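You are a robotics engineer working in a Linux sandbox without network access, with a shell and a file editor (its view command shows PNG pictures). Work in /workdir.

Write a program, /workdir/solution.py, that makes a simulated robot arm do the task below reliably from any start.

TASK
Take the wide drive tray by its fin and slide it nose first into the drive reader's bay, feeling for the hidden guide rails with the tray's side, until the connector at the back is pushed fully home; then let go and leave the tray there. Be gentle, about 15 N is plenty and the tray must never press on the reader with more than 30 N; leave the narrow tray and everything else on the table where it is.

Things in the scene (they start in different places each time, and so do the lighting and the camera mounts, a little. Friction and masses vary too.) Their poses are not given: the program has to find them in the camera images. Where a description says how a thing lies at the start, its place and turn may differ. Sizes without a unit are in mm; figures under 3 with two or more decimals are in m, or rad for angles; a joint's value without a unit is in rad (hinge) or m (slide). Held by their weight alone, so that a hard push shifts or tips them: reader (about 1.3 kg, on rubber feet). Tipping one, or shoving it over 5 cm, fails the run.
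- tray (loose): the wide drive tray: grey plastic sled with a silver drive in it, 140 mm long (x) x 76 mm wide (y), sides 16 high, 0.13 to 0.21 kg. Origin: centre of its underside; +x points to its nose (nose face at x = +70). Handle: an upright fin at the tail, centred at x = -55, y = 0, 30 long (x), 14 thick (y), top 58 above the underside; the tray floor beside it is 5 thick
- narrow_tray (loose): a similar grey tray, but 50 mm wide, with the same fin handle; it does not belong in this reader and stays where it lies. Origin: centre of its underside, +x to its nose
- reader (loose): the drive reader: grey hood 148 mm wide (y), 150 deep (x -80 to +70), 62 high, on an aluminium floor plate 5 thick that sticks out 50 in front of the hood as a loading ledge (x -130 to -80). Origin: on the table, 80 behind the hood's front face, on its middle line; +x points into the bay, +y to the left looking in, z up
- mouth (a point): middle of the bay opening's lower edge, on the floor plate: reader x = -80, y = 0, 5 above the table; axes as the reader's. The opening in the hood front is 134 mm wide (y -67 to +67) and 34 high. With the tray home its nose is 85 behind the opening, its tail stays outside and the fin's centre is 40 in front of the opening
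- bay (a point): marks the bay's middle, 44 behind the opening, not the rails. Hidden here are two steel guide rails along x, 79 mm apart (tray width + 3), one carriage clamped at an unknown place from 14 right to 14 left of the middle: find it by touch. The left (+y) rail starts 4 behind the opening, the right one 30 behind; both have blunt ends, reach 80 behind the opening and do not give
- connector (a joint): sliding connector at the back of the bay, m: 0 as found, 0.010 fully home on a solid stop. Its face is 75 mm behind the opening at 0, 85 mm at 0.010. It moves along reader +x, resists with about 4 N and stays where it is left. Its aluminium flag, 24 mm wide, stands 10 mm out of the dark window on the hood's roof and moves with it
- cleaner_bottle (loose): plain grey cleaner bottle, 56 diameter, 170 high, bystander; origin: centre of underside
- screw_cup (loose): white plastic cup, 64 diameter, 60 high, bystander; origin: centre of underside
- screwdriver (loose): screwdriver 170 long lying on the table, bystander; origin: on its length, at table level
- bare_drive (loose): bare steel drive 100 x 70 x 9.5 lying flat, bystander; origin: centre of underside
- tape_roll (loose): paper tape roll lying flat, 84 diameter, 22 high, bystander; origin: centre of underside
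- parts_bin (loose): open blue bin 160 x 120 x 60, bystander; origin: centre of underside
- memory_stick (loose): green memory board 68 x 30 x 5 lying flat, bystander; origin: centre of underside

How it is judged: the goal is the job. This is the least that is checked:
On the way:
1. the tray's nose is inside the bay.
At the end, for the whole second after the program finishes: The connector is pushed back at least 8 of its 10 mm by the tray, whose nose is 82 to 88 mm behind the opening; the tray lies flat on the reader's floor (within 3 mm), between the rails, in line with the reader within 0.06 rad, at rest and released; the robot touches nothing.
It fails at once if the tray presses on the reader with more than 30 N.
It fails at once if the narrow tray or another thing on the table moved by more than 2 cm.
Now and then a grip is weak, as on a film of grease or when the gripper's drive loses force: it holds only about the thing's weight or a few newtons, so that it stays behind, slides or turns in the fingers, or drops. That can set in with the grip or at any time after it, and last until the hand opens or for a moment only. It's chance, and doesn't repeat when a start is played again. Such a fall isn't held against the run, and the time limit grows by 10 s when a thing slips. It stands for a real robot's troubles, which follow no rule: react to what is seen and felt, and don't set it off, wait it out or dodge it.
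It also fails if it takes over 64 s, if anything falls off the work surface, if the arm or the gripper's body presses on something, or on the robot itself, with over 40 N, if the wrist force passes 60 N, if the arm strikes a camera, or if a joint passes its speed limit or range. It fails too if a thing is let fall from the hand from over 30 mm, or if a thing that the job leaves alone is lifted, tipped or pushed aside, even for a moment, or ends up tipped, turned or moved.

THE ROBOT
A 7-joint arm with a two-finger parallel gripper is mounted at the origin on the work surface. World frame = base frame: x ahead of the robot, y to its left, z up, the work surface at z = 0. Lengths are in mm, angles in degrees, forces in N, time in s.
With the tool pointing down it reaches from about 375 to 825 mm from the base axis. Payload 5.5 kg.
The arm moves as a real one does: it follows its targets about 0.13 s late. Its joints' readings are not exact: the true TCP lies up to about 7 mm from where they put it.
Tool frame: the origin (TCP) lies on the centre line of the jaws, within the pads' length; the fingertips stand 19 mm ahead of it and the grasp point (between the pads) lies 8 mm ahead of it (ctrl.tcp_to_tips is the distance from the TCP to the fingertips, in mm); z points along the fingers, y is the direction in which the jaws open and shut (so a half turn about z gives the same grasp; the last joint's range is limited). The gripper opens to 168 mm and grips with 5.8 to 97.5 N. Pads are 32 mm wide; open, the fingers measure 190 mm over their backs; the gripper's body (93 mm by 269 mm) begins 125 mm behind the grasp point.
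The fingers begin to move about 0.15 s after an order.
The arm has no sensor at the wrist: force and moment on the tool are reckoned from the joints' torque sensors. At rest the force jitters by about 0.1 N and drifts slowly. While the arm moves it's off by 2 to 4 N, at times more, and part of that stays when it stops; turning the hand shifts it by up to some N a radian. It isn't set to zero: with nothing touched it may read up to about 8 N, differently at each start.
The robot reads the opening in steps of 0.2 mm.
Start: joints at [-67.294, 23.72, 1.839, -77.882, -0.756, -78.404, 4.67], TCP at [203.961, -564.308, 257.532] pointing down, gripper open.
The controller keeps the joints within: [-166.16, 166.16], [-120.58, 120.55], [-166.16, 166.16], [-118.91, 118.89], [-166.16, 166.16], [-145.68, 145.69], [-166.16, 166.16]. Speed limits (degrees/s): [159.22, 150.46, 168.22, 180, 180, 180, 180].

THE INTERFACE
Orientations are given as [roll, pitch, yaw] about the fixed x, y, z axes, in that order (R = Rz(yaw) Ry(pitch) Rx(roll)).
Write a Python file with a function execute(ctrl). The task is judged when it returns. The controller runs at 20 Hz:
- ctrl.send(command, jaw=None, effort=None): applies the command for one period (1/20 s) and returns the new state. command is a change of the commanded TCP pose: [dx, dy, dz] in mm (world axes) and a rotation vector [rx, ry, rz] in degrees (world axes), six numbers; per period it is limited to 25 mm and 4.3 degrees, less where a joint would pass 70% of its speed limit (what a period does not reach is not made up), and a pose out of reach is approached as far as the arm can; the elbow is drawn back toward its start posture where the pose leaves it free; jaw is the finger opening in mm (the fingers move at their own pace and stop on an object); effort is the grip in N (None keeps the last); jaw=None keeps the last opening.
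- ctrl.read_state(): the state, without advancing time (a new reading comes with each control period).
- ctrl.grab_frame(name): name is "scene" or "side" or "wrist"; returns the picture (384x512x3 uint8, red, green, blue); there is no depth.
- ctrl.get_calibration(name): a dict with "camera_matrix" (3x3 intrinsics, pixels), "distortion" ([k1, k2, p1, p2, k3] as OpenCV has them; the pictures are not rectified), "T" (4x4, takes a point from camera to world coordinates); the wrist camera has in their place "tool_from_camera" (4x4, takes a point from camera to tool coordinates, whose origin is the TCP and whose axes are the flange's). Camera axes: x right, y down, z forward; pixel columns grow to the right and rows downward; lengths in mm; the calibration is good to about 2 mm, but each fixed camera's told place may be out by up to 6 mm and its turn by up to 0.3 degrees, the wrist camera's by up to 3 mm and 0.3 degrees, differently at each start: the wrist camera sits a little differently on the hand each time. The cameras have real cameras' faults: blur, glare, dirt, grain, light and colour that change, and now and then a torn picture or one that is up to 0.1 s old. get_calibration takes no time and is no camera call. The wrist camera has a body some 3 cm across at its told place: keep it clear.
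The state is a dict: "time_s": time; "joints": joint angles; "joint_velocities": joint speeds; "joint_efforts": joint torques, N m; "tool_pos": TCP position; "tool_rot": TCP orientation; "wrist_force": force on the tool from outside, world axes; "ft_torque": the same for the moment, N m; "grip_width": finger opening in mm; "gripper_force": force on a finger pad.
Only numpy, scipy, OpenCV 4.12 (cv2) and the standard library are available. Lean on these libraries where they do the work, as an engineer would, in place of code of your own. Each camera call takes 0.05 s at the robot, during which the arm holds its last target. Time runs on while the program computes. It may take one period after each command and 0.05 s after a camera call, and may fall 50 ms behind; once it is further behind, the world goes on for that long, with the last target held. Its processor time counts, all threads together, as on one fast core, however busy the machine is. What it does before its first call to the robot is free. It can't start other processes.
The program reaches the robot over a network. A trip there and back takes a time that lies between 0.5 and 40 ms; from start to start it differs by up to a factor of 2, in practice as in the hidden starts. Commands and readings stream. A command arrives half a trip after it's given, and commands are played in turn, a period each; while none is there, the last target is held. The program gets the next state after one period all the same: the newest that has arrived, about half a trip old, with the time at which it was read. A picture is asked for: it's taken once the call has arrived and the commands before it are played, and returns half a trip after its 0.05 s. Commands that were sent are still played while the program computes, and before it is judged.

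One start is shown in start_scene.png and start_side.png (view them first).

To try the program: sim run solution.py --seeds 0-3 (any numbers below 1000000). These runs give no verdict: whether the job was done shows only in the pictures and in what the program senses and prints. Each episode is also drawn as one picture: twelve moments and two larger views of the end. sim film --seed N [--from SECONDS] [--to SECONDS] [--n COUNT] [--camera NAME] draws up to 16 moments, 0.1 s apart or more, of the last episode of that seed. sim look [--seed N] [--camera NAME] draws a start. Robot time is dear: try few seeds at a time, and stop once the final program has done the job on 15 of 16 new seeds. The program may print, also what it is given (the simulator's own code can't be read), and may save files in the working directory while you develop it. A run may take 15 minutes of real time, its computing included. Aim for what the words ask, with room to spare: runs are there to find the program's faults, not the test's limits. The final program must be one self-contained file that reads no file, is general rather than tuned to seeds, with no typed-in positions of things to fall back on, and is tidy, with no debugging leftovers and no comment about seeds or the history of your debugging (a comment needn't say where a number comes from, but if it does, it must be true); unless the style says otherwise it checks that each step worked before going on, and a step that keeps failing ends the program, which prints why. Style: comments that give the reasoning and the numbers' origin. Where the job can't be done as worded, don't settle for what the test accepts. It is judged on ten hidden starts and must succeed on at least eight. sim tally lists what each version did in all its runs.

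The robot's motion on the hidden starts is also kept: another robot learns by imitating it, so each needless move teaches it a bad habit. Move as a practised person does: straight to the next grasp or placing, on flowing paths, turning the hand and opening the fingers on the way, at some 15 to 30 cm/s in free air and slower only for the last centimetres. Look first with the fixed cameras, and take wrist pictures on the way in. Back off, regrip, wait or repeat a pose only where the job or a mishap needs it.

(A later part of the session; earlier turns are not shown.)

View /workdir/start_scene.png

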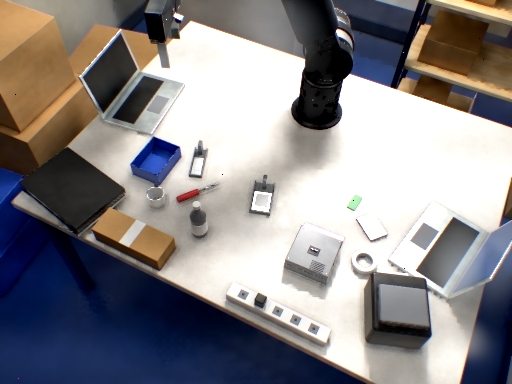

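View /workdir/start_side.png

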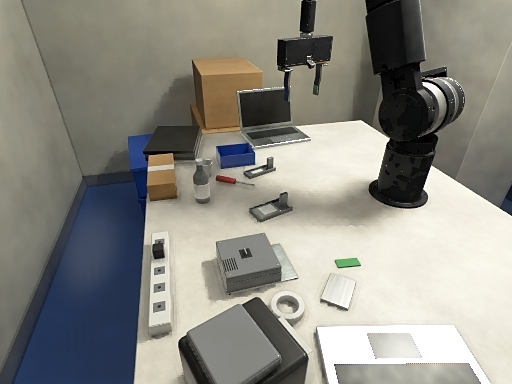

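```bash
cd /workdir; cat > solution.py <<'E'
"""Slide the wide drive tray into the reader, finding the hidden rails by touch.

Lengths are in mm, angles in degrees, forces in N. Poses are 4x4 matrices. The
"hand" frame is the tool frame turned so that z points up; its x axis points to
the wrist camera's side, which is where the tray's nose is held.
"""
from collections import namedtuple

import cv2
import numpy as np
from scipy.spatial.transform import Rotation

cv2.setNumThreads(1)  # processor time of all threads counts against the clock

PERIOD = 0.05

# Sizes from the task description.
FIN_X, FIN_THICKNESS, NOSE_X = -55.0, 14.0, 70.0
MOUTH_X, FLOOR_Z, ROOF_Z = -80.0, 5.0, 62.0
RIGHT_RAIL_DEPTH, CONNECTOR_DEPTH, HOME_DEPTH = 30.0, 75.0, 85.0

GRASP_Z = 39.0
OPENING = 42.0
GRIP_FORCE = 70.0
CARRY_LIFT = 78.0
LEDGE_DEPTH = -22.0
ENTRY_Y = -20.0
FEEL_DEPTH = 18.0
HOVER = 2.0
LEVER = 0.12


class Failure(Exception):
    """The job cannot go on."""


class Mishap(Exception):
    """A step went wrong in a way that a fresh grasp may put right."""


# ---------------------------------------------------------------- geometry

def pose(xyz, yaw=0.0):
    T = np.eye(4)
    T[:3, :3] = Rotation.from_euler("z", yaw, degrees=True).as_matrix()
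    T[:3, 3] = xyz
    return T


def heading(T):
    return np.degrees(np.arctan2(T[1, 0], T[0, 0]))


def flat(T):
    """The x, y, z and yaw of a pose."""
    return np.append(T[:3, 3], heading(T))


def apply(T, points):
    return np.asarray(points, float) @ T[:3, :3].T + T[:3, 3]


def nudge(T, move):
    """T shifted by move[:3] and turned by the rotation vector move[3:], in its own axes."""
    D = np.eye(4)
    D[:3, :3] = Rotation.from_rotvec(move[3:], degrees=True).as_matrix()
    D[:3, 3] = move[:3]
    return T @ D


def rectangle(x0, x1, y0, y1, z):
    return np.array([[x0, y0, z], [x1, y0, z], [x1, y1, z], [x0, y1, z]], float)


def block(x0, x1, y0, y1, z0, z1):
    return np.vstack([rectangle(x0, x1, y0, y1, z0), rectangle(x0, x1, y0, y1, z1)])


def hidden(points, eye, T, box):
    """Which points are hidden from the eye by a box (two corners) at pose T."""
    inverse = np.linalg.inv(T)
    eye = apply(inverse, eye)
    rays = apply(inverse, points) - eye + 1e-9
    # The box is shrunk a little so that it does not hide its own edges.
    a = (np.add(box[0], 0.3) - eye) / rays
    b = (np.add(box[1], -0.3) - eye) / rays
    enters, leaves = np.minimum(a, b).max(1), np.maximum(a, b).min(1)
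    return (enters < leaves) & (enters < 1)


# ---------------------------------------------------------------- models
# The drive, label, rim, window and vent sizes were measured in wrist pictures.

# For finding a thing: convex parts with their brightness (the table's is 1), the
# height of the plane it is matched in, and the template's x and y limits.
Look = namedtuple("Look", "parts z limits")


def tray_look(width):
    h = width / 2
    return Look([(block(-70, 70, -h, h, 0, 16), 0.3),
                 (rectangle(-23, 62, 6 - h, h - 6, 14), 0.6),
                 (rectangle(-13, 42, 15 - h, h - 15, 14), 0.95),
                 (block(-70, -40, -7, 7, 16, 58), 0.3)], 14, (-92, 88, -h - 14, h + 14))


WIDE, NARROW = tray_look(76), tray_look(50)
WINDOW = rectangle(-16, 15, -18, 18, ROOF_Z)
ROOF = Look([(rectangle(-80, 70, -74, 74, ROOF_Z), 0.45), (WINDOW, 0.1),
             (rectangle(34, 68, 7, 53, ROOF_Z), 0.3)], ROOF_Z, (-70, 66, -62, 62))
READER = Look([(rectangle(-130, -80, -74, 74, FLOOR_Z), 0.75),
               (block(-80, 70, -74, 74, 0, ROOF_Z), 0.3)] + ROOF.parts,
              ROOF_Z, (-104, 104, -98, 98))


class Outline:
    """For measuring a pose: points along a thing's edges, and the boxes that may hide them.

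    Each loop is a rectangle, its contrast (+1 brighter inside, -1 darker, 0 either)
    and the sides to use: r(ight, -y), f(ar, +x), l(eft, +y), n(ear, -x).
    """

    def __init__(self, loops, solids, spacing):
        points, tangents, contrasts = [], [], []
        for corners, contrast, sides in loops:
            for i in map("rfln".index, sides):
                side = corners[(i + 1) % 4] - corners[i]
                length = np.linalg.norm(side)
                for s in np.linspace(3, length - 3, int(length / spacing)):
                    points.append(corners[i] + side * s / length)
                    tangents.append(side / length)
                    contrasts.append(contrast)
        self.points, self.tangents = np.array(points), np.array(tangents)
        self.contrasts, self.solids = np.array(contrasts), solids


FIN = ((-70, -7, 0), (-40, 7, 58))
SLED = ((-70, -40, 0), (72, 40, 16))
LINTEL = ((-80, -74, 39), (70, 74, ROOF_Z))
HOOD = ((-79, -74, 0), (70, 74, ROOF_Z))
TRAY_EDGES = Outline([(rectangle(-70, 70, -38, 38, 16), -1, "rfl"),
                      (rectangle(-23, 66, -34, 34, 16), -1, "rfl"),
                      (rectangle(-23, 62, -32, 32, 14), 1, "rfln"),
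                      (rectangle(-13, 42, -23, 23, 14), 1, "rfln")], [FIN], 5)
READER_EDGES = Outline([(rectangle(-80, 70, -74, 74, ROOF_Z), 0, "rfln"),
                        (rectangle(-80, 70, -74, 74, 1), -1, "rfl"),
                        (rectangle(-80, 70, -66, 66, 39), 1, "n"),
                        (rectangle(-130, -80, -74, 74, FLOOR_Z), 0, "rl"),
                        (rectangle(-130, -80, -74, 74, FLOOR_Z), 1, "n"),
                        (rectangle(-130, -80, -74, 74, 0), -1, "n"),
                        (WINDOW, -1, "rfln")], [HOOD, LINTEL], 5)


# ---------------------------------------------------------------- vision

class View:
    """An undistorted grey picture, the camera's pose and the boxes that block its sight."""

    def __init__(self, rgb, calibration, T, blockers=()):
        # Taking the brightest channel makes coloured clutter pale beside the grey parts.
        gray = cv2.max(cv2.max(rgb[..., 0], rgb[..., 1]), rgb[..., 2])
        K = calibration["camera_matrix"]
        self.gray = cv2.undistort(gray, K, calibration["distortion"]).astype(np.float32)
        self.eye = T[:3, 3]
        self.P = K @ np.linalg.inv(T)[:3]
        self.blockers = list(blockers)

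    def project(self, points):
        q = points @ self.P[:, :3].T + self.P[:, 3]
        return q[..., :2] / q[..., 2:]

    def plan(self, frame, corner, step, size):
        """The xy plane of a frame as seen from above; columns run along x, rows along y."""
        grid = np.array([[step, 0, corner[0]], [0, step, corner[1]], [0, 0, 0], [0, 0, 1]])
        return cv2.warpPerspective(self.gray, self.P @ frame @ grid, size,
                                   flags=cv2.INTER_LINEAR | cv2.WARP_INVERSE_MAP,
                                   borderMode=cv2.BORDER_REPLICATE)


def match(view, look, centre, span, yaws, step, count=1):
    """The best distinct (correlation, pose) pairs for a look within span of centre."""
    x0, x1, y0, y1 = look.limits
    margin = int(span / step)
    size = np.array([(x1 - x0) // step, (y1 - y0) // step], int)
    found = []
    for yaw in yaws:
        frame = pose([*centre[:2], look.z], yaw)
        ray = (frame[:3, 3] - view.eye) @ frame[:3, :3]
        template = np.ones(3 * size[::-1], np.float32)  # drawn 3 times too large, then shrunk
        for corners, shade in look.parts:
            xy = corners[:, :2] - np.outer(corners[:, 2] - look.z, ray[:2] / ray[2])
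            pixels = ((xy - [x0, y0]) * 3 / step + 1).round().astype(np.int32)
            cv2.fillConvexPoly(template, cv2.convexHull(pixels), shade)
        template = cv2.resize(template, size, interpolation=cv2.INTER_AREA)
        plan = view.plan(frame, np.array([x0, y0]) - margin * step, step, size + 2 * margin)
        score = cv2.matchTemplate(plan, cv2.GaussianBlur(template, (0, 0), 0.8),
                                  cv2.TM_CCOEFF_NORMED)
        for _ in range(count):
            _, best, _, at = cv2.minMaxLoc(score)
            xy = apply(frame, [*(np.array(at) - margin) * step, 0])[:2]
            found.append((best, pose([*xy, 0], yaw)))
            cv2.circle(score, at, int(50 / step), -1, -1)
    kept = []
    for score, T in sorted(found, key=lambda f: -f[0]):
        if all(np.linalg.norm(T[:3, 3] - other[:3, 3]) > 50 for _, other in kept):
            kept.append((score, T))
    return kept[:count]


def probe(view, outline, T, reach):
    """Edge strength across each visible outline point, in half pixels out to reach.

    Also returns how far each point moves across its edge for a nudge of the pose.
    """
    points = apply(T, outline.points)
    uv = view.project(points)
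    seen = np.all((uv > 4) & (uv < np.array(view.gray.shape[::-1]) - 5), axis=1)
    for frame, box in [(T, solid) for solid in outline.solids] + view.blockers:
        seen &= ~hidden(points, view.eye, frame, box)
    if seen.sum() < 10:
        return None, None
    points, uv, contrast = points[seen], uv[seen], outline.contrasts[seen, None]
    along = view.project(points + outline.tangents[seen] @ T[:3, :3].T) - uv
    along /= np.linalg.norm(along, axis=1, keepdims=True)
    inward = along[:, ::-1] * [1, -1]
    depth = points @ view.P[2, :3] + view.P[2, 3]
    shift = inward @ view.P[:2, :3] - np.outer((inward * uv).sum(1), view.P[2, :3])
    shift = shift / depth[:, None] @ T[:3, :3]
    jacobian = np.hstack([shift, np.radians(np.cross(outline.points[seen], shift))])

    lines = uv[:, None] + np.arange(-reach - 1, reach + 1.1, 0.5)[:, None] * inward[:, None]
    profile = np.mean([cv2.remap(view.gray, (lines + k * along[:, None]).astype(np.float32), None,
                                 cv2.INTER_LINEAR, borderMode=cv2.BORDER_REPLICATE)
                       for k in (-2, -1, 0, 1, 2)], axis=0)
    slope = (profile[:, 4:] - profile[:, :-4]) / (np.percentile(profile, 90) + 10)
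    return np.where(contrast == 0, np.abs(slope), np.maximum(slope * contrast, 0)), jacobian


def sweep(view, outline, T, span, turn, reach):
    """The pose within span and turn of T whose outline lies on the most edges."""
    strength, jacobian = probe(view, outline, T, reach)
    if strength is None:
        return T
    strength = cv2.GaussianBlur(strength / (strength + 0.1), (7, 1), 1.2)
    strength[:, [0, -1]] = 0
    shifts = np.arange(-span, span + 0.1, 1.5)
    moves = np.reshape(np.meshgrid(shifts, shifts, 0, 0, 0, np.arange(-turn, turn + 1)), (6, -1))
    columns = ((jacobian @ moves).astype(np.float32) * 2 + (2 * reach + 0.5)).astype(np.int32)
    score = np.take_along_axis(strength, columns.clip(0, 4 * reach), 1).sum(0)
    return nudge(T, moves[:, score.argmax()])


def fit(view, outline, T, slack, reaches=(3, 2, 2)):
    """Pull an outline onto the nearest edges; slack is the guess's spread on its six axes.

    Returns the pose and its support: the share of the outline that lies on an edge.
    """
    prior = np.diag(1 / np.square(slack))
    moved = np.zeros(6)
    for reach in reaches:
        strength, jacobian = probe(view, outline, T, reach)
        if strength is None:
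            return T, 0.0
        offsets = np.arange(-reach, reach + 0.1, 0.5)
        peak = (strength * np.exp(-0.5 * (offsets / reach) ** 2)).argmax(1).clip(1, 4 * reach - 1)
        a, b, c = (strength[np.arange(len(peak)), peak + i] for i in (-1, 0, 1))
        error = offsets[peak] + np.clip((c - a) / np.maximum(8 * b - 4 * (a + c), 1e-6), -0.5, 0.5)
        clarity = b ** 2 / (b ** 2 + 0.06 ** 2) * (np.abs(error) < reach - 0.3)
        move = np.zeros(6)
        for scale in (reach / 2, reach / 3, 0.6, 0.6):  # Cauchy weights, tightened step by step
            weighted = jacobian.T * (clarity / (1 + ((error - jacobian @ move) / scale) ** 2))
            move = np.linalg.solve(weighted @ jacobian + prior, weighted @ error - prior @ moved)
        moved += move
        T = nudge(T, move)
    return T, np.mean(clarity * (np.abs(error - jacobian @ move) < 1))


ON_TABLE = (10, 10, 0.01, 0.01, 0.01, 5)
WORK_CENTRE, WORK_SPAN = (550, 0), 480
OUTWARD = np.arange(-40, 41, 10)


def find_tray(scene, side, yaws):
    """The wide tray's pose: the place where both cameras favour it over the narrow one."""
    best, best_score = None, 0.6
    for _, rough in match(scene, WIDE, WORK_CENTRE, WORK_SPAN, yaws, 4, 3):
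        near = heading(rough) + np.arange(-9, 10, 3)
        wide, T = match(scene, WIDE, rough[:3, 3], 12, near, 2)[0]
        rivals = [match(view, look, T[:3, 3], 20, [heading(T)], 2)[0][0]
                  for view, look in ((side, WIDE), (scene, NARROW), (side, NARROW))]
        score = (2 * wide + rivals[0]) / 3
        print("  tray cand", flat(T).round(), round(score, 2), round((2 * rivals[1] + rivals[2]) / 3, 2))
        if score > max(best_score, (2 * rivals[1] + rivals[2]) / 3 - 0.03):
            best, best_score = T, score
    return best


def find_reader(scene, side, yaws):
    """The reader's pose; the window and vent on its roof tell it from other grey boxes."""
    candidates = []
    for score, rough in match(scene, READER, WORK_CENTRE, WORK_SPAN, yaws, 4, 4):
        roof, T = match(scene, ROOF, rough[:3, 3], 24, heading(rough) + np.arange(-24, 25, 4), 3)[0]
        candidates.append((score + roof, T))
    T = max(candidates, key=lambda c: c[0])[1]
    T, support = fit(scene, READER_EDGES, sweep(scene, READER_EDGES, T, 6, 8, 8), ON_TABLE)
    other, other_support = fit(side, READER_EDGES, sweep(side, READER_EDGES, T, 18, 2, 10), ON_TABLE)
    print("  reader", [round(c[0], 2) for c in candidates], flat(T).round(1), round(support, 2), flat(other).round(1), round(other_support, 2))
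    if support < 0.4:
        return None
    # The two cameras' mounting errors are independent, so their mean is the better guess.
    mean = (flat(T) + flat(other)) / 2 if other_support > 0.5 else flat(T)
    return pose(mean[:3], mean[3])


# ---------------------------------------------------------------- the robot

FLIP = np.diag([1.0, -1.0, -1.0, 1.0])  # tool frame <-> hand frame


def hand_pose(state):
    T = pose(state["tool_pos"])
    T[:3, :3] = Rotation.from_euler("xyz", state["tool_rot"], degrees=True).as_matrix()
    return T @ FLIP


def plan_path(start, corners, goal, radius, limit):
    """Targets (x, y, z, yaw), one per period, on a polyline with rounded corners.

    limit(distance left) gives the speed limit along the way.
    """
    knots = np.array([start[:3], *corners, goal[:3]], float)
    points = [knots[:1]]
    u = np.linspace(0, 1, 30)[:, None]
    for i in range(1, len(knots) - 1):
        ends = []
        for j in (i - 1, i + 1):
            leg = knots[j] - knots[i]
            share = 1.0 if j in (0, len(knots) - 1) else 0.5
            ends.append(knots[i] + leg * min(share, radius / max(np.linalg.norm(leg), 1e-6)))
        points.append((1 - u) ** 2 * ends[0] + 2 * u * (1 - u) * knots[i] + u ** 2 * ends[1])
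    points = np.vstack(points + [knots[-1:]])
    arc = np.append(0, np.cumsum(np.linalg.norm(np.diff(points, axis=0), axis=1) + 1e-6))
    s = np.linspace(0, arc[-1], int(arc[-1]) + 5)
    ds = s[1]
    points = np.column_stack([np.interp(s, arc, axis) for axis in points.T])
    # The hand turns while it covers the horizontal distance, so it is square for the descent.
    level = np.append(0, np.cumsum(np.linalg.norm(np.diff(points[:, :2], axis=0), axis=1) + 0.02 * ds))
    u = level / level[-1]
    yaw = start[3] + (goal[3] - start[3]) * u * u * (3 - 2 * u)

    accel, turn_rate = 700.0, 60.0
    bend = np.linalg.norm(np.gradient(np.gradient(points, ds, axis=0), ds, axis=0), axis=1)
    speed = np.minimum.reduce([limit(s[-1] - s), np.sqrt(accel / (bend + 1e-9)),
                               turn_rate / (np.abs(np.gradient(yaw, ds)) + 1e-9)])
    speed[[0, -1]] = 0
    ramp = 2 * accel * s
    squared = np.minimum(np.minimum.accumulate(speed ** 2 - ramp) + ramp,
                         np.minimum.accumulate((speed ** 2 + ramp)[::-1])[::-1] - ramp)
    speed = np.sqrt(squared.clip(0))
    t = np.append(0, np.cumsum(2 * ds / (speed[1:] + speed[:-1])))
    ticks = np.arange(PERIOD, t[-1] + PERIOD, PERIOD)
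    return np.column_stack([np.interp(ticks, t, axis) for axis in (*points.T, yaw)])


class Robot:
    """The arm with its hand upright, commanded by absolute (x, y, z, yaw) targets."""

    def __init__(self, ctrl):
        self.ctrl = ctrl
        self.calibration = {name: ctrl.get_calibration(name) for name in ("scene", "side", "wrist")}
        self.states = [ctrl.read_state()]
        self.target = flat(self.hand)
        self.goal = self.target.copy()
        self.jaw = self.effort = None

    @property
    def state(self):
        return self.states[-1]

    @property
    def hand(self):
        return hand_pose(self.state)

    @property
    def velocity(self):
        old, new = self.states[max(-3, -len(self.states))], self.state
        return (new["tool_pos"] - old["tool_pos"]) / max(new["time_s"] - old["time_s"], PERIOD)

    def step(self, target):
        move = target - self.target
        # Kept within what the controller does in a period, so that self.target stays true.
        move /= max(1, np.linalg.norm(move[:3]) / 20, abs(move[3]) / 4)
        self.target = self.target + move
        self.states.append(self.ctrl.send([*move[:3], 0, 0, move[3]], self.jaw, self.effort))

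    def hold(self, periods):
        for _ in range(periods):
            self.step(self.target)

    def travel(self, corners, goal, radius, limit):
        """Follow a path, yielding each period; changes to self.goal are blended in."""
        self.goal = np.array(goal, float)
        path = plan_path(self.target, corners, self.goal, radius, limit)
        rough, smooth = np.zeros(4), np.zeros(4)
        i = 0
        while i < len(path) or np.abs(self.goal - self.target).max() > 0.3:
            rough += 0.45 * (self.goal - path[-1] - rough)
            smooth += 0.45 * (rough - smooth)
            self.step(path[min(i, len(path) - 1)] + smooth)
            i += 1
            yield

    def move(self, corners, goal, radius=30, speed=200.0):
        for _ in self.travel(corners, goal, radius, lambda left: np.minimum(speed, 40 + 4 * left)):
            pass

    def wrench(self, frame, periods=1):
        """Mean force and moment (N m) of the last readings, in a frame's axes."""
        readings = [[s["wrist_force"], s["ft_torque"]] for s in self.states[-periods:]]
        return (np.mean(readings, axis=0) @ frame[:3, :3]).ravel()

    def fixed_view(self, name):
        calibration = self.calibration[name]
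        return View(self.ctrl.grab_frame(name), calibration, calibration["T"])

    def wrist_view(self):
        """A wrist picture and the hand's pose when it was taken."""
        before = self.state
        rgb = self.ctrl.grab_frame("wrist")
        self.states.append(self.ctrl.read_state())
        hand = hand_pose(before)
        half = self.state["grip_width"] / 2
        blockers = [(hand, box) for box in (((-20, half - 1, -21), (20, 135, 120)),
                                            ((-20, -135, -21), (20, 1 - half, 120)),
                                            ((-48, -135, 115), (48, 135, 200)))]
        calibration = self.calibration["wrist"]
        return View(rgb, calibration, hand @ FLIP @ calibration["tool_from_camera"], blockers), hand


# ---------------------------------------------------------------- the job

class Job:
    def __init__(self, ctrl):
        self.robot = Robot(ctrl)
        self.tray = self.reader = None  # poses in the arm's own world frame
        self.grip = None                # the tray's pose in the hand

    def log(self, *words):
        print("%5.2f" % self.robot.state["time_s"], *[np.round(w, 2) if not isinstance(w, str) else w for w in words])

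    def survey(self):
        for yaws in (OUTWARD, OUTWARD, np.arange(-180, 180, 10)):
            scene, side = self.robot.fixed_view("scene"), self.robot.fixed_view("side")
            self.tray, self.reader = find_tray(scene, side, yaws), find_reader(scene, side, yaws)
            if self.tray is not None and self.reader is not None:
                return
        raise Failure("the fixed cameras do not show the wide tray and the reader")

    def grasp_target(self):
        return flat(self.tray @ pose([FIN_X, 0, GRASP_Z]))

    def sight_tray(self, first):
        view, _ = self.robot.wrist_view()
        view.blockers.append((self.reader, LINTEL))
        T = self.tray
        if first:
            T = match(view, WIDE, T[:3, 3], 30, heading(T) + np.arange(-6, 7, 3), 2.5)[0][1]
        T, support = fit(view, TRAY_EDGES, sweep(view, TRAY_EDGES, T, 4.5, 2, 10), (10, 10, 1.5, 0.01, 0.01, 5))
        self.log("tray", flat(T), support, self.robot.velocity, self.robot.state["tool_pos"])
        if support > 0.5:
            self.tray = T
        return support > 0.5

    def pick(self):
        robot = self.robot
        robot.jaw, robot.effort = OPENING, GRIP_FORCE
        goal = self.grasp_target()
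        sightings, wait = 0, 0
        for _ in robot.travel([[*goal[:2], 190]], goal, 80,
                              lambda left: np.interp(left, [0, 30, 110, 220], [40, 90, 110, 290])):
            offset = robot.hand[:3, 3] - robot.goal[:3]
            wait -= 1
            if np.linalg.norm(offset[:2]) < 30 and offset[2] > 45 and wait <= 0:
                sightings += self.sight_tray(sightings == 0)
                robot.goal, wait = self.grasp_target(), 4
        robot.jaw = 0
        for _ in range(30):
            robot.hold(1)
            if robot.state["gripper_force"] > 0.7 * GRIP_FORCE:
                break
        self.log("closed", robot.state["grip_width"], robot.state["gripper_force"])
        view, hand = robot.wrist_view()
        self.tray, support = fit(view, TRAY_EDGES, sweep(view, TRAY_EDGES, self.tray, 6, 2, 12), (10, 10, 1.5, 0.01, 0.01, 5))
        self.grip = np.linalg.inv(hand) @ self.tray
        self.reader[2, 3] = self.tray[2, 3]
        self.log("grip", flat(self.grip), support)

    def bay_target(self, depth, y, height):
        """The hand target that puts the tray's nose at a depth and y, at a height over the floor."""
        tray = self.reader @ pose([MOUTH_X + depth - NOSE_X, y, FLOOR_Z + height])
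        grip = flat(self.grip)
        return flat(tray @ np.linalg.inv(pose(grip[:3], grip[3])))

    def nose(self):
        """Where the nose is, by the arm's readings: depth, y and height over the floor."""
        hand = flat(self.robot.hand)
        T = np.linalg.inv(self.reader) @ pose(hand[:3], hand[3]) @ self.grip
        return apply(T, [NOSE_X, 0, 0]) - [MOUTH_X, 0, FLOOR_Z]

    def check_grip(self, view, hand):
        pivot = np.linalg.inv(self.grip)
        view.blockers.append((self.reader, LINTEL))
        T, support = fit(view, TRAY_EDGES, hand @ self.grip, (3, 3, 0.5, 0.01, 0.3, 2))
        view.blockers.pop()
        moved = apply(np.linalg.inv(hand @ self.grip) @ T, [NOSE_X, 0, 0]) - [NOSE_X, 0, 0]
        self.log("in hand", moved, support, self.robot.state["grip_width"], self.robot.state["gripper_force"])

    def sight_reader(self, view, hand, span):
        view.blockers.append((hand @ self.grip, SLED))
        T = sweep(view, READER_EDGES, self.reader, span, 2, int(2 * span + 6))
        T, support = fit(view, READER_EDGES, T, (10, 10, 0.01, 0.01, 0.01, 5))
        view.blockers.pop()
        self.log("reader", flat(T), support, self.robot.velocity, self.nose())
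        if support > 0.45:
            self.reader = T
        return support > 0.45

    def carry(self):
        robot = self.robot
        goal = self.bay_target(LEDGE_DEPTH, ENTRY_Y, 7)
        top = robot.target[2] + CARRY_LIFT
        sightings, wait = 0, 7
        for _ in robot.travel([[*robot.target[:2], top], [*goal[:2], top]], goal, 40,
                              lambda left: np.interp(left, [0, 20, 70, 150], [30, 80, 110, 290])):
            offset = robot.hand[:3, 3] - robot.goal[:3]
            wait -= 1
            near = np.linalg.norm(offset[:2]) < 45
            if wait <= 0 or (near and wait > 4):
                view, hand = robot.wrist_view()
                self.check_grip(view, hand)
                wait = 10
                if near:
                    sightings += self.sight_reader(view, hand, 15 if sightings < 2 else 6)
                    robot.goal, wait = self.bay_target(LEDGE_DEPTH, ENTRY_Y, 7), 4

    def touch_down(self):
        robot = self.robot
        zero = robot.wrench(self.reader, 3)
        for _ in range(30):
            robot.step(robot.target + [0, 0, -0.6, 0])
            load = robot.wrench(self.reader) - zero
            self.log("down", self.nose(), load)
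            if -load[4] / 0.11 > 2.5 or load[2] > 5:
                break
        self.floor = self.nose()[2]
        robot.step(self.bay_target(LEDGE_DEPTH, ENTRY_Y, self.floor + HOVER))
        view, hand = robot.wrist_view()
        self.check_grip(view, hand)
        self.sight_reader(view, hand, 3)

    def enter(self):
        robot = self.robot
        zero = robot.wrench(self.reader, 1)
        for _ in robot.travel([], self.bay_target(FEEL_DEPTH, ENTRY_Y, self.floor + HOVER), 0, lambda left: 55 + 0 * left):
            self.log("enter", self.nose(), robot.wrench(self.reader) - zero)

    def feel(self):
        robot = self.robot
        self.zero = zero = robot.wrench(self.reader, 4)
        y = ENTRY_Y
        while y < 22:
            y += 0.55
            robot.step(self.bay_target(FEEL_DEPTH, y, self.floor + HOVER))
            load = robot.wrench(self.reader) - zero
            self.log("feel", y, self.nose(), load)
            if -load[5] / LEVER > 2.5:
                break
        self.y = self.nose()[1]
        for _ in range(8):
            robot.step(self.bay_target(FEEL_DEPTH, self.y, self.floor + HOVER))
            self.log("rest", self.y, self.nose(), robot.wrench(self.reader) - zero)

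    def push(self):
        robot = self.robot
        depth, y = FEEL_DEPTH, self.y
        while depth < HOME_DEPTH + 8:
            load = robot.wrench(self.reader) - self.zero
            self.log("push", depth, y, self.nose(), load)
            if -load[0] > 10:
                break
            y += np.clip(0.05 * ((1.5 if depth < 38 else 0) + load[5] / LEVER), -0.3, 0.3)
            depth += np.interp(depth, [34, 42, 62, 72], [0.8, 1.5, 1.5, 0.35])
            robot.step(self.bay_target(depth, y, self.floor + HOVER))
        depth = self.nose()[0]
        for _ in range(8):
            robot.step(self.bay_target(depth, y, self.floor + HOVER))
            self.log("rest", self.nose(), robot.wrench(self.reader) - self.zero)
        view, hand = robot.wrist_view()
        self.check_grip(view, hand)
        self.sight_reader(view, hand, 3)

    def release(self):
        robot = self.robot
        robot.jaw = OPENING
        robot.hold(7)
        robot.move([], robot.target + [0, 0, 70, 0])
        robot.hold(4)
        robot.wrist_view()


def execute(ctrl):
    np.set_printoptions(suppress=True, linewidth=200)
    job = Job(ctrl)
    job.survey()
    job.pick()
    job.carry()
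    job.touch_down()
    job.enter()
    job.feel()
    job.push()
    job.release()
E
cat > dev/logger.py <<'E'

_execute = execute
class _Rec:
    def __init__(s, c): s.c = c; s.ev = []; s.tcp_to_tips = c.tcp_to_tips
    def get_calibration(s, n): r = s.c.get_calibration(n); s.ev.append(('cal', n, r)); return r
    def read_state(s): r = s.c.read_state(); s.ev.append(('state', None, r)); return r
    def grab_frame(s, n): r = s.c.grab_frame(n); s.ev.append(('pic', n, r)); return r
    def send(s, cmd, jaw=None, effort=None):
        cmd, jaw, effort = _hook(s, cmd, jaw, effort)
        r = s.c.send(cmd, jaw, effort); s.ev.append(('send', (cmd, jaw, effort), r)); return r
def _hook(s, cmd, jaw, effort): return cmd, jaw, effort
def execute(ctrl):
    import pickle
    r = _Rec(ctrl)
    try: _execute(r)
    finally: pickle.dump(r.ev, open('/workdir/data/r%s.pkl' % _SEED, 'wb'))
E
cat > dev/run.sh <<'E'
#!/bin/bash
# usage: run.sh seed... ; logs to data/log<seed>.txt
cd /workdir
for s in "$@"; do ( cat solution.py dev/logger.py $EXTRA; echo "_SEED='$s$TAG'" ) > dev/w_$s.py; sim run dev/w_$s.py --seeds $s-$s > data/log$s$TAG.txt 2>&1; done
E
chmod +x dev/run.sh; time dev/run.sh 3; cat data/log3.txt
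```

```text
seed 3: ran (20.15 s, 0.07 s of it while the program computed)
  peaks (forces smoothed over 0.04 s; joint_speed as a share of its limit): {'wrist_N': 10.02, 'joint_speed': 0.2}
  printed:
      tray cand [ 476. -298.    0.   -3.] 0.85 0.6
      tray cand [460. -78.   0.   3.] 0.55 0.83
      tray cand [ 427. -118.    0.  -46.] 0.56 0.55
      reader [1.79, 1.13, 1.11, 1.07] [715.2  88.1   0.    1.9] 0.53 [711.2  86.5   0.    1.6] 0.74
     2.02 tray [ 472.22 -297.43    2.34   -4.32] 0.73 [  80.67  102.4  -123.34] [ 408.99 -311.52  177.11]
     2.29 tray [ 473.12 -295.99    3.23   -4.12] 0.81 [  9.36  22.45 -83.21] [ 415.66 -299.92  152.86]
     2.57 tray [ 472.96 -296.03    3.64   -4.21] 0.85 [ 17.5   15.19 -79.14] [ 417.89 -294.93  133.05]
     2.83 tray [ 473.35 -295.84    3.87   -4.18] 0.86 [  8.16  -2.92 -76.3 ] [ 418.66 -293.43  113.96]
     3.10 tray [ 473.47 -295.92    3.98   -4.2 ] 0.86 [ 10.86  -0.16 -75.06] [ 418.83 -292.88   94.68]
     4.15 closed 13.77 69.93
     4.22 grip [ 57.43   0.29 -39.5   -0.22] 0.85
     4.64 in hand [-0.04  0.05 -0.07] 0.87 13.77 69.96
     5.21 in hand [-0.03  0.01 -0.1 ] 0.92 13.77 69.96
     5.78 in hand [-0.03  0.02 -0.03] 0.88 13.77 69.96
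     6.35 in hand [ 0.01 -0.02  0.08] 0.85 13.77 69.96
     6.47 in hand [-0.01  0.05  0.12] 0.81 13.77 69.96
     6.47 reader [715.37  89.69   3.23   2.82] 0.55 [ 14.81  96.35 -14.41] [-27.93 -46.73  73.96]
     6.74 in hand [0.01 0.01 0.07] 0.79 13.77 69.96
     6.74 reader [715.26  89.33   3.23   2.63] 0.6 [ 30.39  70.96 -53.34] [-26.45 -31.15  63.84]
     7.01 in hand [0.01 0.08 0.06] 0.76 13.77 69.96
     7.01 reader [715.6   89.43   3.23   2.53] 0.58 [ 34.32  21.56 -59.78] [-19.37 -19.94  48.46]
     7.28 in hand [0.01 0.1  0.03] 0.74 13.77 69.97
     7.28 reader [716.23  90.48   3.23   2.62] 0.52 [  5.29  -0.71 -67.5 ] [-21.01 -20.63  30.53]
     7.55 in hand [ 0.01  0.05 -0.03] 0.75 13.77 69.96
     7.55 reader [716.38  90.29   3.23   2.57] 0.45 [  7.14   7.48 -45.78] [-21.77 -21.07  16.54]
     7.82 in hand [0.01 0.08 0.01] 0.74 13.77 69.96
     7.82 reader [715.27  90.87   3.23   2.94] 0.5 [  3.24   2.59 -22.85] [-21.84 -20.38   9.07]
     8.08 in hand [0.   0.1  0.04] 0.74 13.77 69.96
     8.08 reader [715.54  90.45   3.23   2.8 ] 0.51 [-4.53 -1.91  0.14] [-22.25 -20.26   7.5 ]
     8.13 down [-22.73 -20.31   7.51] [-0.24 -0.19 -0.16  0.01  0.04  0.  ]
     8.18 down [-22.9  -20.46   7.45] [-0.03 -0.28 -0.22 -0.01  0.04  0.01]
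     8.23 down [-22.98 -20.37   7.18] [ 0.06 -0.05 -0.31 -0.    0.02  0.01]
     8.28 down [-23.12 -20.25   6.67] [ 0.14  0.14 -0.23  0.01  0.01  0.  ]
     8.33 down [-23.36 -20.24   5.98] [ 0.13 -0.26 -0.25 -0.01  0.   -0.  ]
     8.38 down [-23.65 -20.32   5.2 ] [-0.14 -0.29 -0.21 -0.02  0.03  0.  ]
     8.43 down [-23.71 -20.39   4.49] [-0.26 -0.37 -0.32 -0.02  0.03 -0.  ]
     8.48 down [-23.45 -20.37   3.93] [-0.5  -0.2  -0.29 -0.02  0.04  0.  ]
     8.53 down [-23.08 -20.29   3.44] [-0.58 -0.23 -0.57  0.    0.05 -0.01]
     8.58 down [-22.74 -20.2    2.96] [-0.45 -0.03 -0.66  0.01  0.05  0.  ]
     8.63 down [-22.51 -20.12   2.47] [-0.65  0.09 -0.74  0.02  0.06  0.  ]
     8.68 down [-22.37 -20.08   1.96] [-0.68  0.2  -0.52  0.02  0.07  0.01]
     8.73 down [-22.27 -20.06   1.42] [-0.82  0.34 -0.52  0.03  0.08  0.02]
     8.78 down [-22.2  -20.06   0.87] [-0.8   0.4  -0.39  0.04  0.08  0.02]
     8.83 down [-22.15 -20.07   0.31] [-1.21  0.33  0.93  0.06  0.05  0.03]
     8.88 down [-22.03 -20.09  -0.2 ] [-2.57  0.24  6.26  0.17 -0.08  0.05]
     9.01 in hand [0.32 0.07 0.52] 0.74 13.77 69.99
     9.01 reader [715.91  89.47   3.24   2.13] 0.49 [ 5.74  0.32 -2.58] [-21.31 -20.13  -0.52]
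     9.06 enter [-20.64 -20.29  -0.08] [ 1.53  0.44 -7.14 -0.08  0.17 -0.01]
     9.11 enter [-20.17 -20.23   0.27] [  2.29   0.48 -10.09  -0.16   0.2   -0.03]
     9.16 enter [-20.23 -20.16   0.76] [  0.83   0.11 -10.79  -0.18   0.4   -0.04]
     9.21 enter [-19.27 -20.07   1.75] [  0.09   0.07 -10.53  -0.16   0.46  -0.04]
     9.26 enter [-16.91 -19.98   2.85] [ 0.26 -0.2  -9.89 -0.21  0.41 -0.05]
     9.31 enter [-13.89 -19.84   3.59] [ 0.66  0.36 -9.81 -0.15  0.34 -0.05]
     9.36 enter [-10.95 -19.68   3.79] [  0.46   0.29 -10.06  -0.17   0.37  -0.04]
     9.41 enter [ -8.37 -19.55   3.55] [  0.8   -0.   -10.42  -0.18   0.35  -0.07]
     9.46 enter [ -6.06 -19.44   3.1 ] [  0.37   0.08 -10.11  -0.18   0.37  -0.05]
     9.51 enter [ -3.81 -19.32   2.66] [ 0.85 -0.06 -9.82 -0.19  0.33 -0.05]
     9.56 enter [ -1.45 -19.18   2.36] [ 0.92 -0.32 -9.53 -0.2   0.3  -0.07]
     9.61 enter [  1.08 -18.98   2.23] [ 0.7  -0.11 -9.71 -0.19  0.32 -0.05]
     9.66 enter [  3.73 -18.74   2.23] [ 1.02  0.09 -9.74 -0.18  0.31 -0.05]
     9.71 enter [  6.46 -18.43   2.3 ] [ 0.77 -0.15 -9.34 -0.2   0.3  -0.06]
     9.76 enter [  9.21 -18.24   2.38] [ 0.98 -0.14 -9.15 -0.18  0.29 -0.07]
     9.81 enter [ 11.97 -18.27   2.45] [ 1.17  0.17 -9.66 -0.17  0.29 -0.05]
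     9.86 enter [ 14.62 -18.49   2.46] [ 1.24  0.18 -9.81 -0.16  0.27 -0.05]
     9.91 feel -19.45 [ 16.69 -18.83   2.36] [ 0.78  0.03  0.07 -0.01 -0.1   0.01]
     9.96 feel -18.9 [ 17.75 -19.23   2.18] [ 0.65  0.09  0.39 -0.01 -0.11  0.01]
    10.01 feel -18.35 [ 17.92 -19.73   2.05] [ 0.42  0.38  0.44  0.01 -0.07  0.03]
    10.06 feel -17.8 [ 17.77 -20.41   2.07] [ 0.23  0.74  0.26  0.03 -0.02  0.04]
    10.11 feel -17.25 [ 17.67 -21.1    2.18] [ 0.49  0.48 -0.03 -0.01 -0.03  0.04]
    10.16 feel -16.7 [ 17.72 -21.34   2.34] [ 0.66  0.27  0.27 -0.03 -0.03  0.04]
    10.21 feel -16.15 [ 17.88 -20.91   2.54] [ 0.56  0.05  0.11 -0.01 -0.03  0.02]
    10.26 feel -15.6 [ 18.08 -20.     2.75] [ 0.75 -0.7   0.11 -0.05 -0.04 -0.  ]
    10.31 feel -15.05 [ 18.21 -18.85   2.86] [ 0.8  -0.69 -0.07 -0.05 -0.03 -0.01]
    10.36 feel -14.5 [ 18.24 -17.69   2.86] [ 0.83 -1.06 -0.06 -0.07 -0.04 -0.03]
    10.41 feel -13.95 [ 18.19 -16.63   2.79] [ 0.77 -0.67 -0.53 -0.04 -0.02 -0.02]
    10.46 feel -13.4 [ 18.12 -15.72   2.69] [ 0.22 -0.89 -0.22 -0.07 -0.01 -0.02]
    10.51 feel -12.85 [ 18.06 -14.95   2.6 ] [ 0.41 -0.97  0.08 -0.06 -0.01 -0.02]
    10.56 feel -12.3 [ 18.02 -14.27   2.53] [ 0.58 -0.78 -0.15 -0.06 -0.02 -0.02]
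    10.61 feel -11.75 [ 18.   -13.65   2.5 ] [ 0.68 -0.79 -0.2  -0.06 -0.02 -0.02]
    10.66 feel -11.2 [ 18.   -13.07   2.49] [ 0.8  -0.96 -0.26 -0.08 -0.03 -0.03]
    10.71 feel -10.65 [ 18.01 -12.5    2.49] [ 0.76 -1.18 -0.31 -0.08 -0.03 -0.04]
    10.76 feel -10.1 [ 18.02 -11.94   2.49] [ 0.81 -1.16 -0.47 -0.08 -0.04 -0.04]
    10.81 feel -9.55 [ 18.03 -11.39   2.5 ] [ 0.83 -1.31 -0.3  -0.09 -0.03 -0.04]
    10.86 feel -9.0 [ 18.04 -10.84   2.51] [ 0.91 -1.11 -0.05 -0.08 -0.05 -0.03]
    10.91 feel -8.45 [ 17.98 -10.46   2.51] [ 0.59 -3.36  0.25 -0.72  0.01 -0.29]
    10.96 feel -7.9 [ 17.92 -10.29   2.52] [ 0.49 -4.9   0.3  -1.18 -0.01 -0.46]
    11.01 rest -10.29 [ 17.87 -10.14   2.53] [ 0.61 -6.35  0.53 -1.58  0.   -0.63]
    11.06 rest -10.29 [17.87 -9.99  2.53] [ 1.29 -5.41  0.45 -1.38 -0.21 -0.58]
    11.11 rest -10.29 [ 17.88 -10.18   2.53] [ 1.31 -4.31  0.17 -0.95 -0.17 -0.39]
    11.16 rest -10.29 [ 17.91 -10.19   2.53] [ 1.63 -3.85 -0.1  -0.89 -0.24 -0.37]
    11.21 rest -10.29 [ 17.94 -10.28   2.54] [ 1.53 -2.87 -0.15 -0.64 -0.18 -0.26]
    11.26 rest -10.29 [ 17.96 -10.39   2.52] [ 1.15 -1.85 -0.15 -0.36 -0.12 -0.16]
    11.31 rest -10.29 [ 17.97 -10.48   2.5 ] [ 1.   -1.12 -0.2  -0.15 -0.06 -0.06]
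    11.36 rest -10.29 [ 17.97 -10.5    2.48] [ 0.84 -0.87 -0.28 -0.09 -0.03 -0.03]
    11.36 push 18.0 -10.29 [ 17.97 -10.5    2.48] [ 0.84 -0.87 -0.28 -0.09 -0.03 -0.03]
    11.41 push 18.8 -10.23 [ 17.98 -10.49   2.47] [ 0.86 -0.81 -0.2  -0.09 -0.03 -0.03]
    11.46 push 19.6 -10.17 [ 18.07 -10.49   2.48] [ 0.46 -0.92 -0.42 -0.12  0.01 -0.03]
    11.51 push 20.4 -10.11 [ 18.55 -10.46   2.53] [ 0.23 -0.98 -0.56 -0.17  0.06 -0.07]
    11.56 push 21.2 -10.07 [ 19.15 -10.44   2.6 ] [ 0.03 -1.09 -0.46 -0.22  0.07 -0.07]
    11.61 push 22.0 -10.02 [ 19.91 -10.42   2.63] [-0.16 -1.03 -0.44 -0.27  0.09 -0.1 ]
    11.66 push 22.8 -9.98 [ 20.73 -10.38   2.6 ] [-0.37 -1.34 -0.28 -0.36  0.12 -0.13]
    11.71 push 23.6 -9.96 [ 21.49 -10.35   2.53] [-0.75 -1.62 -0.26 -0.46  0.16 -0.18]
    11.76 push 24.4 -9.96 [ 22.2  -10.32   2.45] [-0.87 -2.11 -0.52 -0.57  0.18 -0.21]
    11.81 push 25.2 -9.97 [ 22.9  -10.29   2.39] [-1.16 -2.47 -0.63 -0.67  0.23 -0.25]
    11.86 push 26.0 -10.0 [ 23.62 -10.25   2.36] [-1.24 -2.83 -0.61 -0.79  0.27 -0.29]
    11.91 push 26.8 -10.05 [ 24.35 -10.2    2.37] [-1.18 -3.25 -0.91 -0.93  0.31 -0.34]
    11.96 push 27.6 -10.11 [ 25.1  -10.15   2.39] [-1.19 -3.65 -0.66 -1.11  0.34 -0.38]
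    12.01 push 28.4 -10.2 [ 25.85 -10.08   2.41] [-1.6  -4.45 -0.63 -1.32  0.41 -0.44]
    12.06 push 29.2 -10.31 [ 26.6  -10.02   2.43] [-1.89 -5.33 -0.53 -1.53  0.47 -0.54]
    12.11 push 30.0 -10.45 [27.4  -9.85  2.44] [-1.47 -4.78 -0.64 -1.4   0.42 -0.49]
    12.16 push 30.8 -10.59 [28.19 -9.67  2.45] [-1.48 -4.77 -0.97 -1.38  0.43 -0.51]
    12.21 push 31.6 -10.72 [28.98 -9.49  2.45] [-1.67 -4.7  -0.72 -1.41  0.43 -0.51]
    12.26 push 32.4 -10.86 [29.75 -9.32  2.45] [-1.38 -5.17 -0.66 -1.45  0.42 -0.54]
    12.31 push 33.2 -11.01 [30.51 -9.15  2.45] [-1.35 -5.18 -0.8  -1.46  0.42 -0.55]
    12.36 push 34.0 -11.16 [31.28 -8.97  2.45] [-1.51 -5.15 -0.65 -1.47  0.44 -0.57]
    12.41 push 34.8 -11.33 [32.07 -8.89  2.44] [-1.54 -5.33 -0.44 -1.45  0.42 -0.57]
    12.46 push 35.67 -11.49 [32.87 -8.94  2.44] [-1.55 -4.9  -0.65 -1.36  0.4  -0.52]
    12.51 push 36.62 -11.63 [33.74 -9.03  2.45] [-1.71 -3.69 -0.89 -1.13  0.38 -0.44]
    12.56 push 37.65 -11.74 [34.73 -9.23  2.48] [-0.98 -1.72 -0.84 -0.6   0.25 -0.23]
    12.61 push 38.76 -11.76 [35.89 -9.52  2.55] [-0.09  0.63 -1.2   0.03  0.07  0.02]
    12.66 push 39.98 -11.75 [ 37.08 -10.05   2.64] [-0.08  0.34 -1.14  0.02  0.06  0.01]
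    12.71 push 41.3 -11.75 [ 38.18 -10.69   2.71] [-0.36  0.14 -1.03  0.01  0.08  0.01]
    12.76 push 42.74 -11.75 [ 39.28 -11.31   2.73] [-0.52  0.29 -0.93  0.01  0.08  0.02]
    12.81 push 44.24 -11.74 [ 40.43 -11.89   2.72] [-0.77  0.55 -0.26  0.03  0.07  0.03]
    12.86 push 45.74 -11.73 [ 41.69 -12.42   2.71] [-0.71  0.75 -0.62  0.04  0.08  0.03]
    12.91 push 47.24 -11.71 [ 43.04 -12.8    2.69] [-1.18  3.24 -0.81  0.8   0.27  0.29]
    12.96 push 48.74 -11.59 [ 44.41 -13.02   2.67] [-1.55  4.97 -0.88  1.41  0.43  0.53]
    13.01 push 50.24 -11.37 [ 45.82 -12.93   2.61] [-1.46  3.92 -1.08  1.1   0.35  0.4 ]
    13.06 push 51.74 -11.21 [ 47.34 -12.62   2.54] [-0.6   0.9  -1.1   0.14  0.11  0.05]
    13.11 push 53.24 -11.19 [ 48.88 -12.34   2.49] [-0.56  0.4  -1.03  0.04  0.09  0.  ]
    13.16 push 54.74 -11.19 [ 50.44 -12.18   2.49] [-0.54  0.21 -0.99  0.    0.09  0.01]
    13.21 push 56.24 -11.18 [ 51.97 -12.     2.49] [-0.33  0.31 -0.8   0.01  0.06  0.02]
    13.26 push 57.74 -11.17 [ 53.49 -11.86   2.49] [-0.62 -0.19 -1.09 -0.01  0.08 -0.01]
    13.31 push 59.24 -11.18 [ 55.   -11.72   2.49] [-0.52  0.37 -0.87  0.02  0.07  0.01]
    13.36 push 60.74 -11.17 [ 56.5  -11.63   2.49] [-0.27  0.29 -1.45  0.02  0.08  0.02]
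    13.41 push 62.24 -11.17 [ 58.01 -11.58   2.5 ] [-0.12  0.22 -1.37  0.02  0.07  0.02]
    13.46 push 63.72 -11.16 [ 59.51 -11.56   2.5 ] [-0.35  0.24 -0.97  0.01  0.07  0.01]
    13.51 push 65.02 -11.15 [ 61.02 -11.54   2.5 ] [ 0.02  0.47 -0.78  0.03  0.04  0.03]
    13.56 push 66.17 -11.14 [ 62.51 -11.52   2.5 ] [ 0.06  0.75 -1.    0.04  0.04  0.03]
    13.61 push 67.19 -11.13 [ 63.92 -11.49   2.48] [ 0.38  0.51 -1.37  0.04  0.05  0.02]
    13.66 push 68.09 -11.12 [ 65.21 -11.47   2.45] [ 0.65  0.78 -0.86  0.06 -0.    0.03]
    13.71 push 68.89 -11.11 [ 66.33 -11.46   2.41] [ 0.53  0.54 -0.95  0.04  0.    0.03]
    13.76 push 69.6 -11.09 [ 67.3  -11.45   2.4 ] [-0.08  0.54 -0.85  0.03  0.04  0.04]
    13.81 push 70.23 -11.08 [ 68.16 -11.43   2.4 ] [-0.    0.5  -0.44  0.04  0.02  0.04]
    13.86 push 70.78 -11.06 [ 68.94 -11.42   2.42] [ 0.19  0.41 -0.68  0.02  0.02  0.02]
    13.91 push 71.27 -11.05 [ 69.63 -11.39   2.45] [-0.    0.58 -0.67  0.03  0.03  0.02]
    13.96 push 71.7 -11.04 [ 70.26 -11.36   2.48] [ 0.15  0.62 -0.35  0.03  0.    0.03]
    14.01 push 72.09 -11.03 [ 70.82 -11.34   2.5 ] [ 0.23  0.67 -0.44  0.04  0.01  0.03]
    14.06 push 72.44 -11.02 [ 71.31 -11.32   2.52] [-0.1   0.75 -0.43  0.05  0.03  0.04]
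    14.11 push 72.79 -11.0 [ 71.74 -11.3    2.53] [ 0.04  0.9  -0.59  0.05  0.03  0.04]
    14.16 push 73.14 -10.98 [ 72.13 -11.29   2.53] [-0.1   1.07 -0.5   0.05  0.03  0.05]
    14.21 push 73.49 -10.97 [ 72.48 -11.27   2.53] [ 0.01  0.93 -0.39  0.06  0.02  0.03]
    14.26 push 73.84 -10.95 [ 72.84 -11.26   2.54] [-0.08  0.92 -0.71  0.06  0.03  0.04]
    14.31 push 74.19 -10.93 [ 73.19 -11.24   2.54] [-0.02  0.9  -0.75  0.05  0.04  0.04]
    14.36 push 74.54 -10.92 [ 73.56 -11.22   2.54] [ 0.02  0.86 -0.59  0.06  0.03  0.04]
    14.41 push 74.89 -10.9 [ 73.76 -11.22   2.52] [-1.63  0.84 -0.14  0.09  0.49  0.02]
    14.46 push 75.24 -10.9 [ 73.81 -11.22   2.45] [-2.62  0.8   0.17  0.07  0.72 -0.01]
    14.51 push 75.59 -10.9 [ 73.85 -11.23   2.37] [-3.96  1.07  0.55  0.09  1.05 -0.01]
    14.56 push 75.94 -10.9 [ 74.02 -11.22   2.29] [-4.38  0.83  0.48  0.06  1.12 -0.05]
    14.61 push 76.29 -10.92 [ 74.43 -11.25   2.27] [-4.51  1.14  0.45  0.11  1.15 -0.02]
    14.66 push 76.64 -10.93 [ 74.94 -11.25   2.29] [-4.68  1.17 -0.13  0.13  1.22 -0.01]
    14.71 push 76.99 -10.94 [ 75.43 -11.24   2.32] [-4.75  1.22 -0.54  0.11  1.25 -0.03]
    14.76 push 77.34 -10.95 [ 75.87 -11.25   2.34] [-4.87  1.12 -0.74  0.1   1.3  -0.03]
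    14.81 push 77.69 -10.96 [ 76.3  -11.26   2.35] [-4.78  0.89 -0.99  0.09  1.32 -0.04]
    14.86 push 78.04 -10.98 [ 76.71 -11.27   2.36] [-4.59  0.86 -1.06  0.11  1.31 -0.04]
    14.91 push 78.39 -10.99 [ 77.11 -11.27   2.37] [-4.88  1.04 -1.15  0.12  1.34 -0.04]
    14.96 push 78.74 -11.01 [ 77.51 -11.28   2.38] [-4.82  1.14 -1.42  0.13  1.37 -0.03]
    15.01 push 79.09 -11.02 [ 77.9  -11.29   2.39] [-5.    0.94 -1.57  0.13  1.39 -0.04]
    15.06 push 79.44 -11.04 [ 78.28 -11.3    2.4 ] [-5.14  0.85 -1.61  0.14  1.42 -0.04]
    15.11 push 79.79 -11.06 [ 78.66 -11.31   2.41] [-4.98  0.78 -1.84  0.13  1.41 -0.04]
    15.16 push 80.14 -11.07 [ 79.03 -11.32   2.42] [-4.89  0.78 -1.74  0.15  1.42 -0.03]
    15.21 push 80.49 -11.08 [ 79.41 -11.32   2.43] [-5.    0.82 -1.64  0.15  1.42 -0.02]
    15.26 push 80.84 -11.09 [ 79.77 -11.34   2.44] [-4.87  0.99 -1.63  0.18  1.41 -0.  ]
    15.31 push 81.19 -11.09 [ 80.14 -11.35   2.45] [-5.    1.06 -1.72  0.18  1.43  0.  ]
    15.36 push 81.54 -11.09 [ 80.51 -11.36   2.46] [-4.86  0.92 -1.67  0.2   1.42 -0.01]
    15.41 push 81.89 -11.09 [ 80.87 -11.36   2.46] [-4.77  0.76 -1.75  0.19  1.43 -0.02]
    15.46 push 82.24 -11.1 [ 81.23 -11.37   2.47] [-4.66  0.71 -2.    0.19  1.42 -0.01]
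    15.51 push 82.59 -11.11 [ 81.59 -11.37   2.47] [-4.51  0.76 -2.15  0.19  1.43 -0.01]
    15.56 push 82.94 -11.11 [ 81.95 -11.38   2.48] [-4.52  0.59 -1.91  0.17  1.42 -0.03]
    15.61 push 83.29 -11.12 [ 82.31 -11.39   2.48] [-4.7   0.87 -1.85  0.19  1.42  0.  ]
    15.66 push 83.64 -11.12 [ 82.67 -11.39   2.49] [-4.35  0.75 -1.65  0.19  1.4  -0.  ]
    15.71 push 83.99 -11.12 [ 83.02 -11.4    2.49] [-4.08  0.8  -1.8   0.21  1.39  0.01]
    15.76 push 84.34 -11.12 [ 83.37 -11.4    2.49] [-3.78  0.8  -1.8   0.19  1.36  0.01]
    15.81 push 84.69 -11.12 [ 83.73 -11.41   2.49] [-3.82  0.65 -1.38  0.18  1.35 -0.01]
    15.86 push 85.04 -11.12 [ 83.97 -11.41   2.48] [-4.72  0.83 -1.12  0.22  1.57 -0.02]
    15.91 push 85.39 -11.13 [ 84.17 -11.42   2.46] [-5.23  0.7  -0.47  0.2   1.64 -0.01]
    15.96 push 85.74 -11.14 [ 84.48 -11.43   2.45] [-5.22  0.58 -0.09  0.17  1.62 -0.03]
    16.01 push 86.09 -11.15 [ 84.84 -11.44   2.46] [-5.04  0.46 -0.34  0.14  1.62 -0.03]
    16.06 push 86.44 -11.16 [ 85.2  -11.45   2.47] [-5.21  0.26 -0.54  0.14  1.64 -0.03]
    16.11 push 86.79 -11.17 [ 85.55 -11.47   2.47] [-5.36  0.22 -0.56  0.13  1.66 -0.02]
    16.16 push 87.14 -11.18 [ 85.88 -11.5    2.47] [-5.52  0.16 -0.41  0.1   1.68 -0.01]
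    16.21 push 87.49 -11.19 [ 86.21 -11.52   2.47] [-5.59  0.08 -0.08  0.1   1.69  0.02]
    16.26 push 87.84 -11.18 [ 86.55 -11.54   2.47] [-5.77  0.17  0.26  0.1   1.7   0.04]
    16.31 push 88.19 -11.16 [ 86.89 -11.55   2.47] [-5.65  0.06  0.16  0.07  1.7   0.04]
    16.36 push 88.54 -11.14 [ 87.24 -11.56   2.47] [-5.75 -0.11  0.23  0.05  1.71  0.04]
    16.41 push 88.89 -11.13 [ 87.59 -11.56   2.48] [-5.87 -0.26  0.36  0.03  1.7   0.03]
    16.46 push 89.24 -11.11 [ 87.93 -11.56   2.48] [-5.93 -0.33  0.33  0.01  1.7   0.03]
    16.51 push 89.59 -11.1 [ 88.28 -11.56   2.48] [-5.92 -0.37  0.36 -0.    1.71  0.03]
    16.56 push 89.94 -11.09 [ 88.63 -11.55   2.48] [-6.1  -0.36  0.14 -0.02  1.72  0.03]
    16.61 push 90.29 -11.08 [ 88.98 -11.54   2.48] [-6.03 -0.16  0.12 -0.01  1.73  0.03]
    16.66 push 90.64 -11.06 [ 89.33 -11.53   2.48] [-6.27 -0.38  0.17 -0.03  1.74  0.01]
    16.71 push 90.99 -11.06 [ 89.68 -11.52   2.48] [-6.24 -0.51  0.1  -0.05  1.74  0.01]
    16.76 push 91.34 -11.05 [ 90.03 -11.51   2.48] [-6.49 -0.48  0.17 -0.04  1.77  0.02]
    16.81 push 91.69 -11.05 [ 90.38 -11.49   2.49] [-6.61 -0.65  0.05 -0.06  1.78  0.01]
    16.86 push 92.04 -11.04 [ 90.73 -11.48   2.49] [-6.72 -0.5   0.02 -0.04  1.77  0.01]
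    16.91 push 92.39 -11.04 [ 91.08 -11.47   2.49] [-6.63 -0.33  0.27 -0.04  1.77  0.02]
    16.96 push 92.74 -11.03 [ 91.43 -11.46   2.49] [-6.71 -0.2   0.33 -0.03  1.77  0.03]
    17.06 rest [ 92.13 -11.43   2.49] [-6.48 -0.19  0.38 -0.03  1.75  0.03]
    17.11 rest [ 92.42 -11.41   2.46] [-5.12 -0.22  0.57 -0.06  1.5   0.03]
    17.16 rest [ 92.42 -11.4    2.46] [-5.23 -0.26  0.55 -0.04  1.42  0.02]
    17.21 rest [ 92.42 -11.4    2.46] [-5.17 -0.27  0.44 -0.05  1.41  0.02]
    17.26 rest [ 92.42 -11.41   2.46] [-5.23 -0.22  0.45 -0.05  1.41  0.02]
    17.31 rest [ 92.42 -11.42   2.46] [-5.18  0.04  0.45 -0.01  1.42  0.04]
    17.36 rest [ 92.42 -11.45   2.45] [-5.33  0.13  0.49  0.04  1.42  0.06]
    17.41 rest [ 92.42 -11.46   2.46] [-5.36  0.26  0.56  0.07  1.42  0.09]
    17.48 in hand [0. 0. 0.] 0.0 13.77 69.97
    17.48 reader [720.5   89.81   3.23   2.31] 0.55 [0.01 0.02 0.01] [ 92.42 -11.48   2.46]
seed 3 drawn, picture: /workdir/pics/film_10_3.png
1 run

real	0m39.743s
user	0m0.051s
sys	0m0.027s
```

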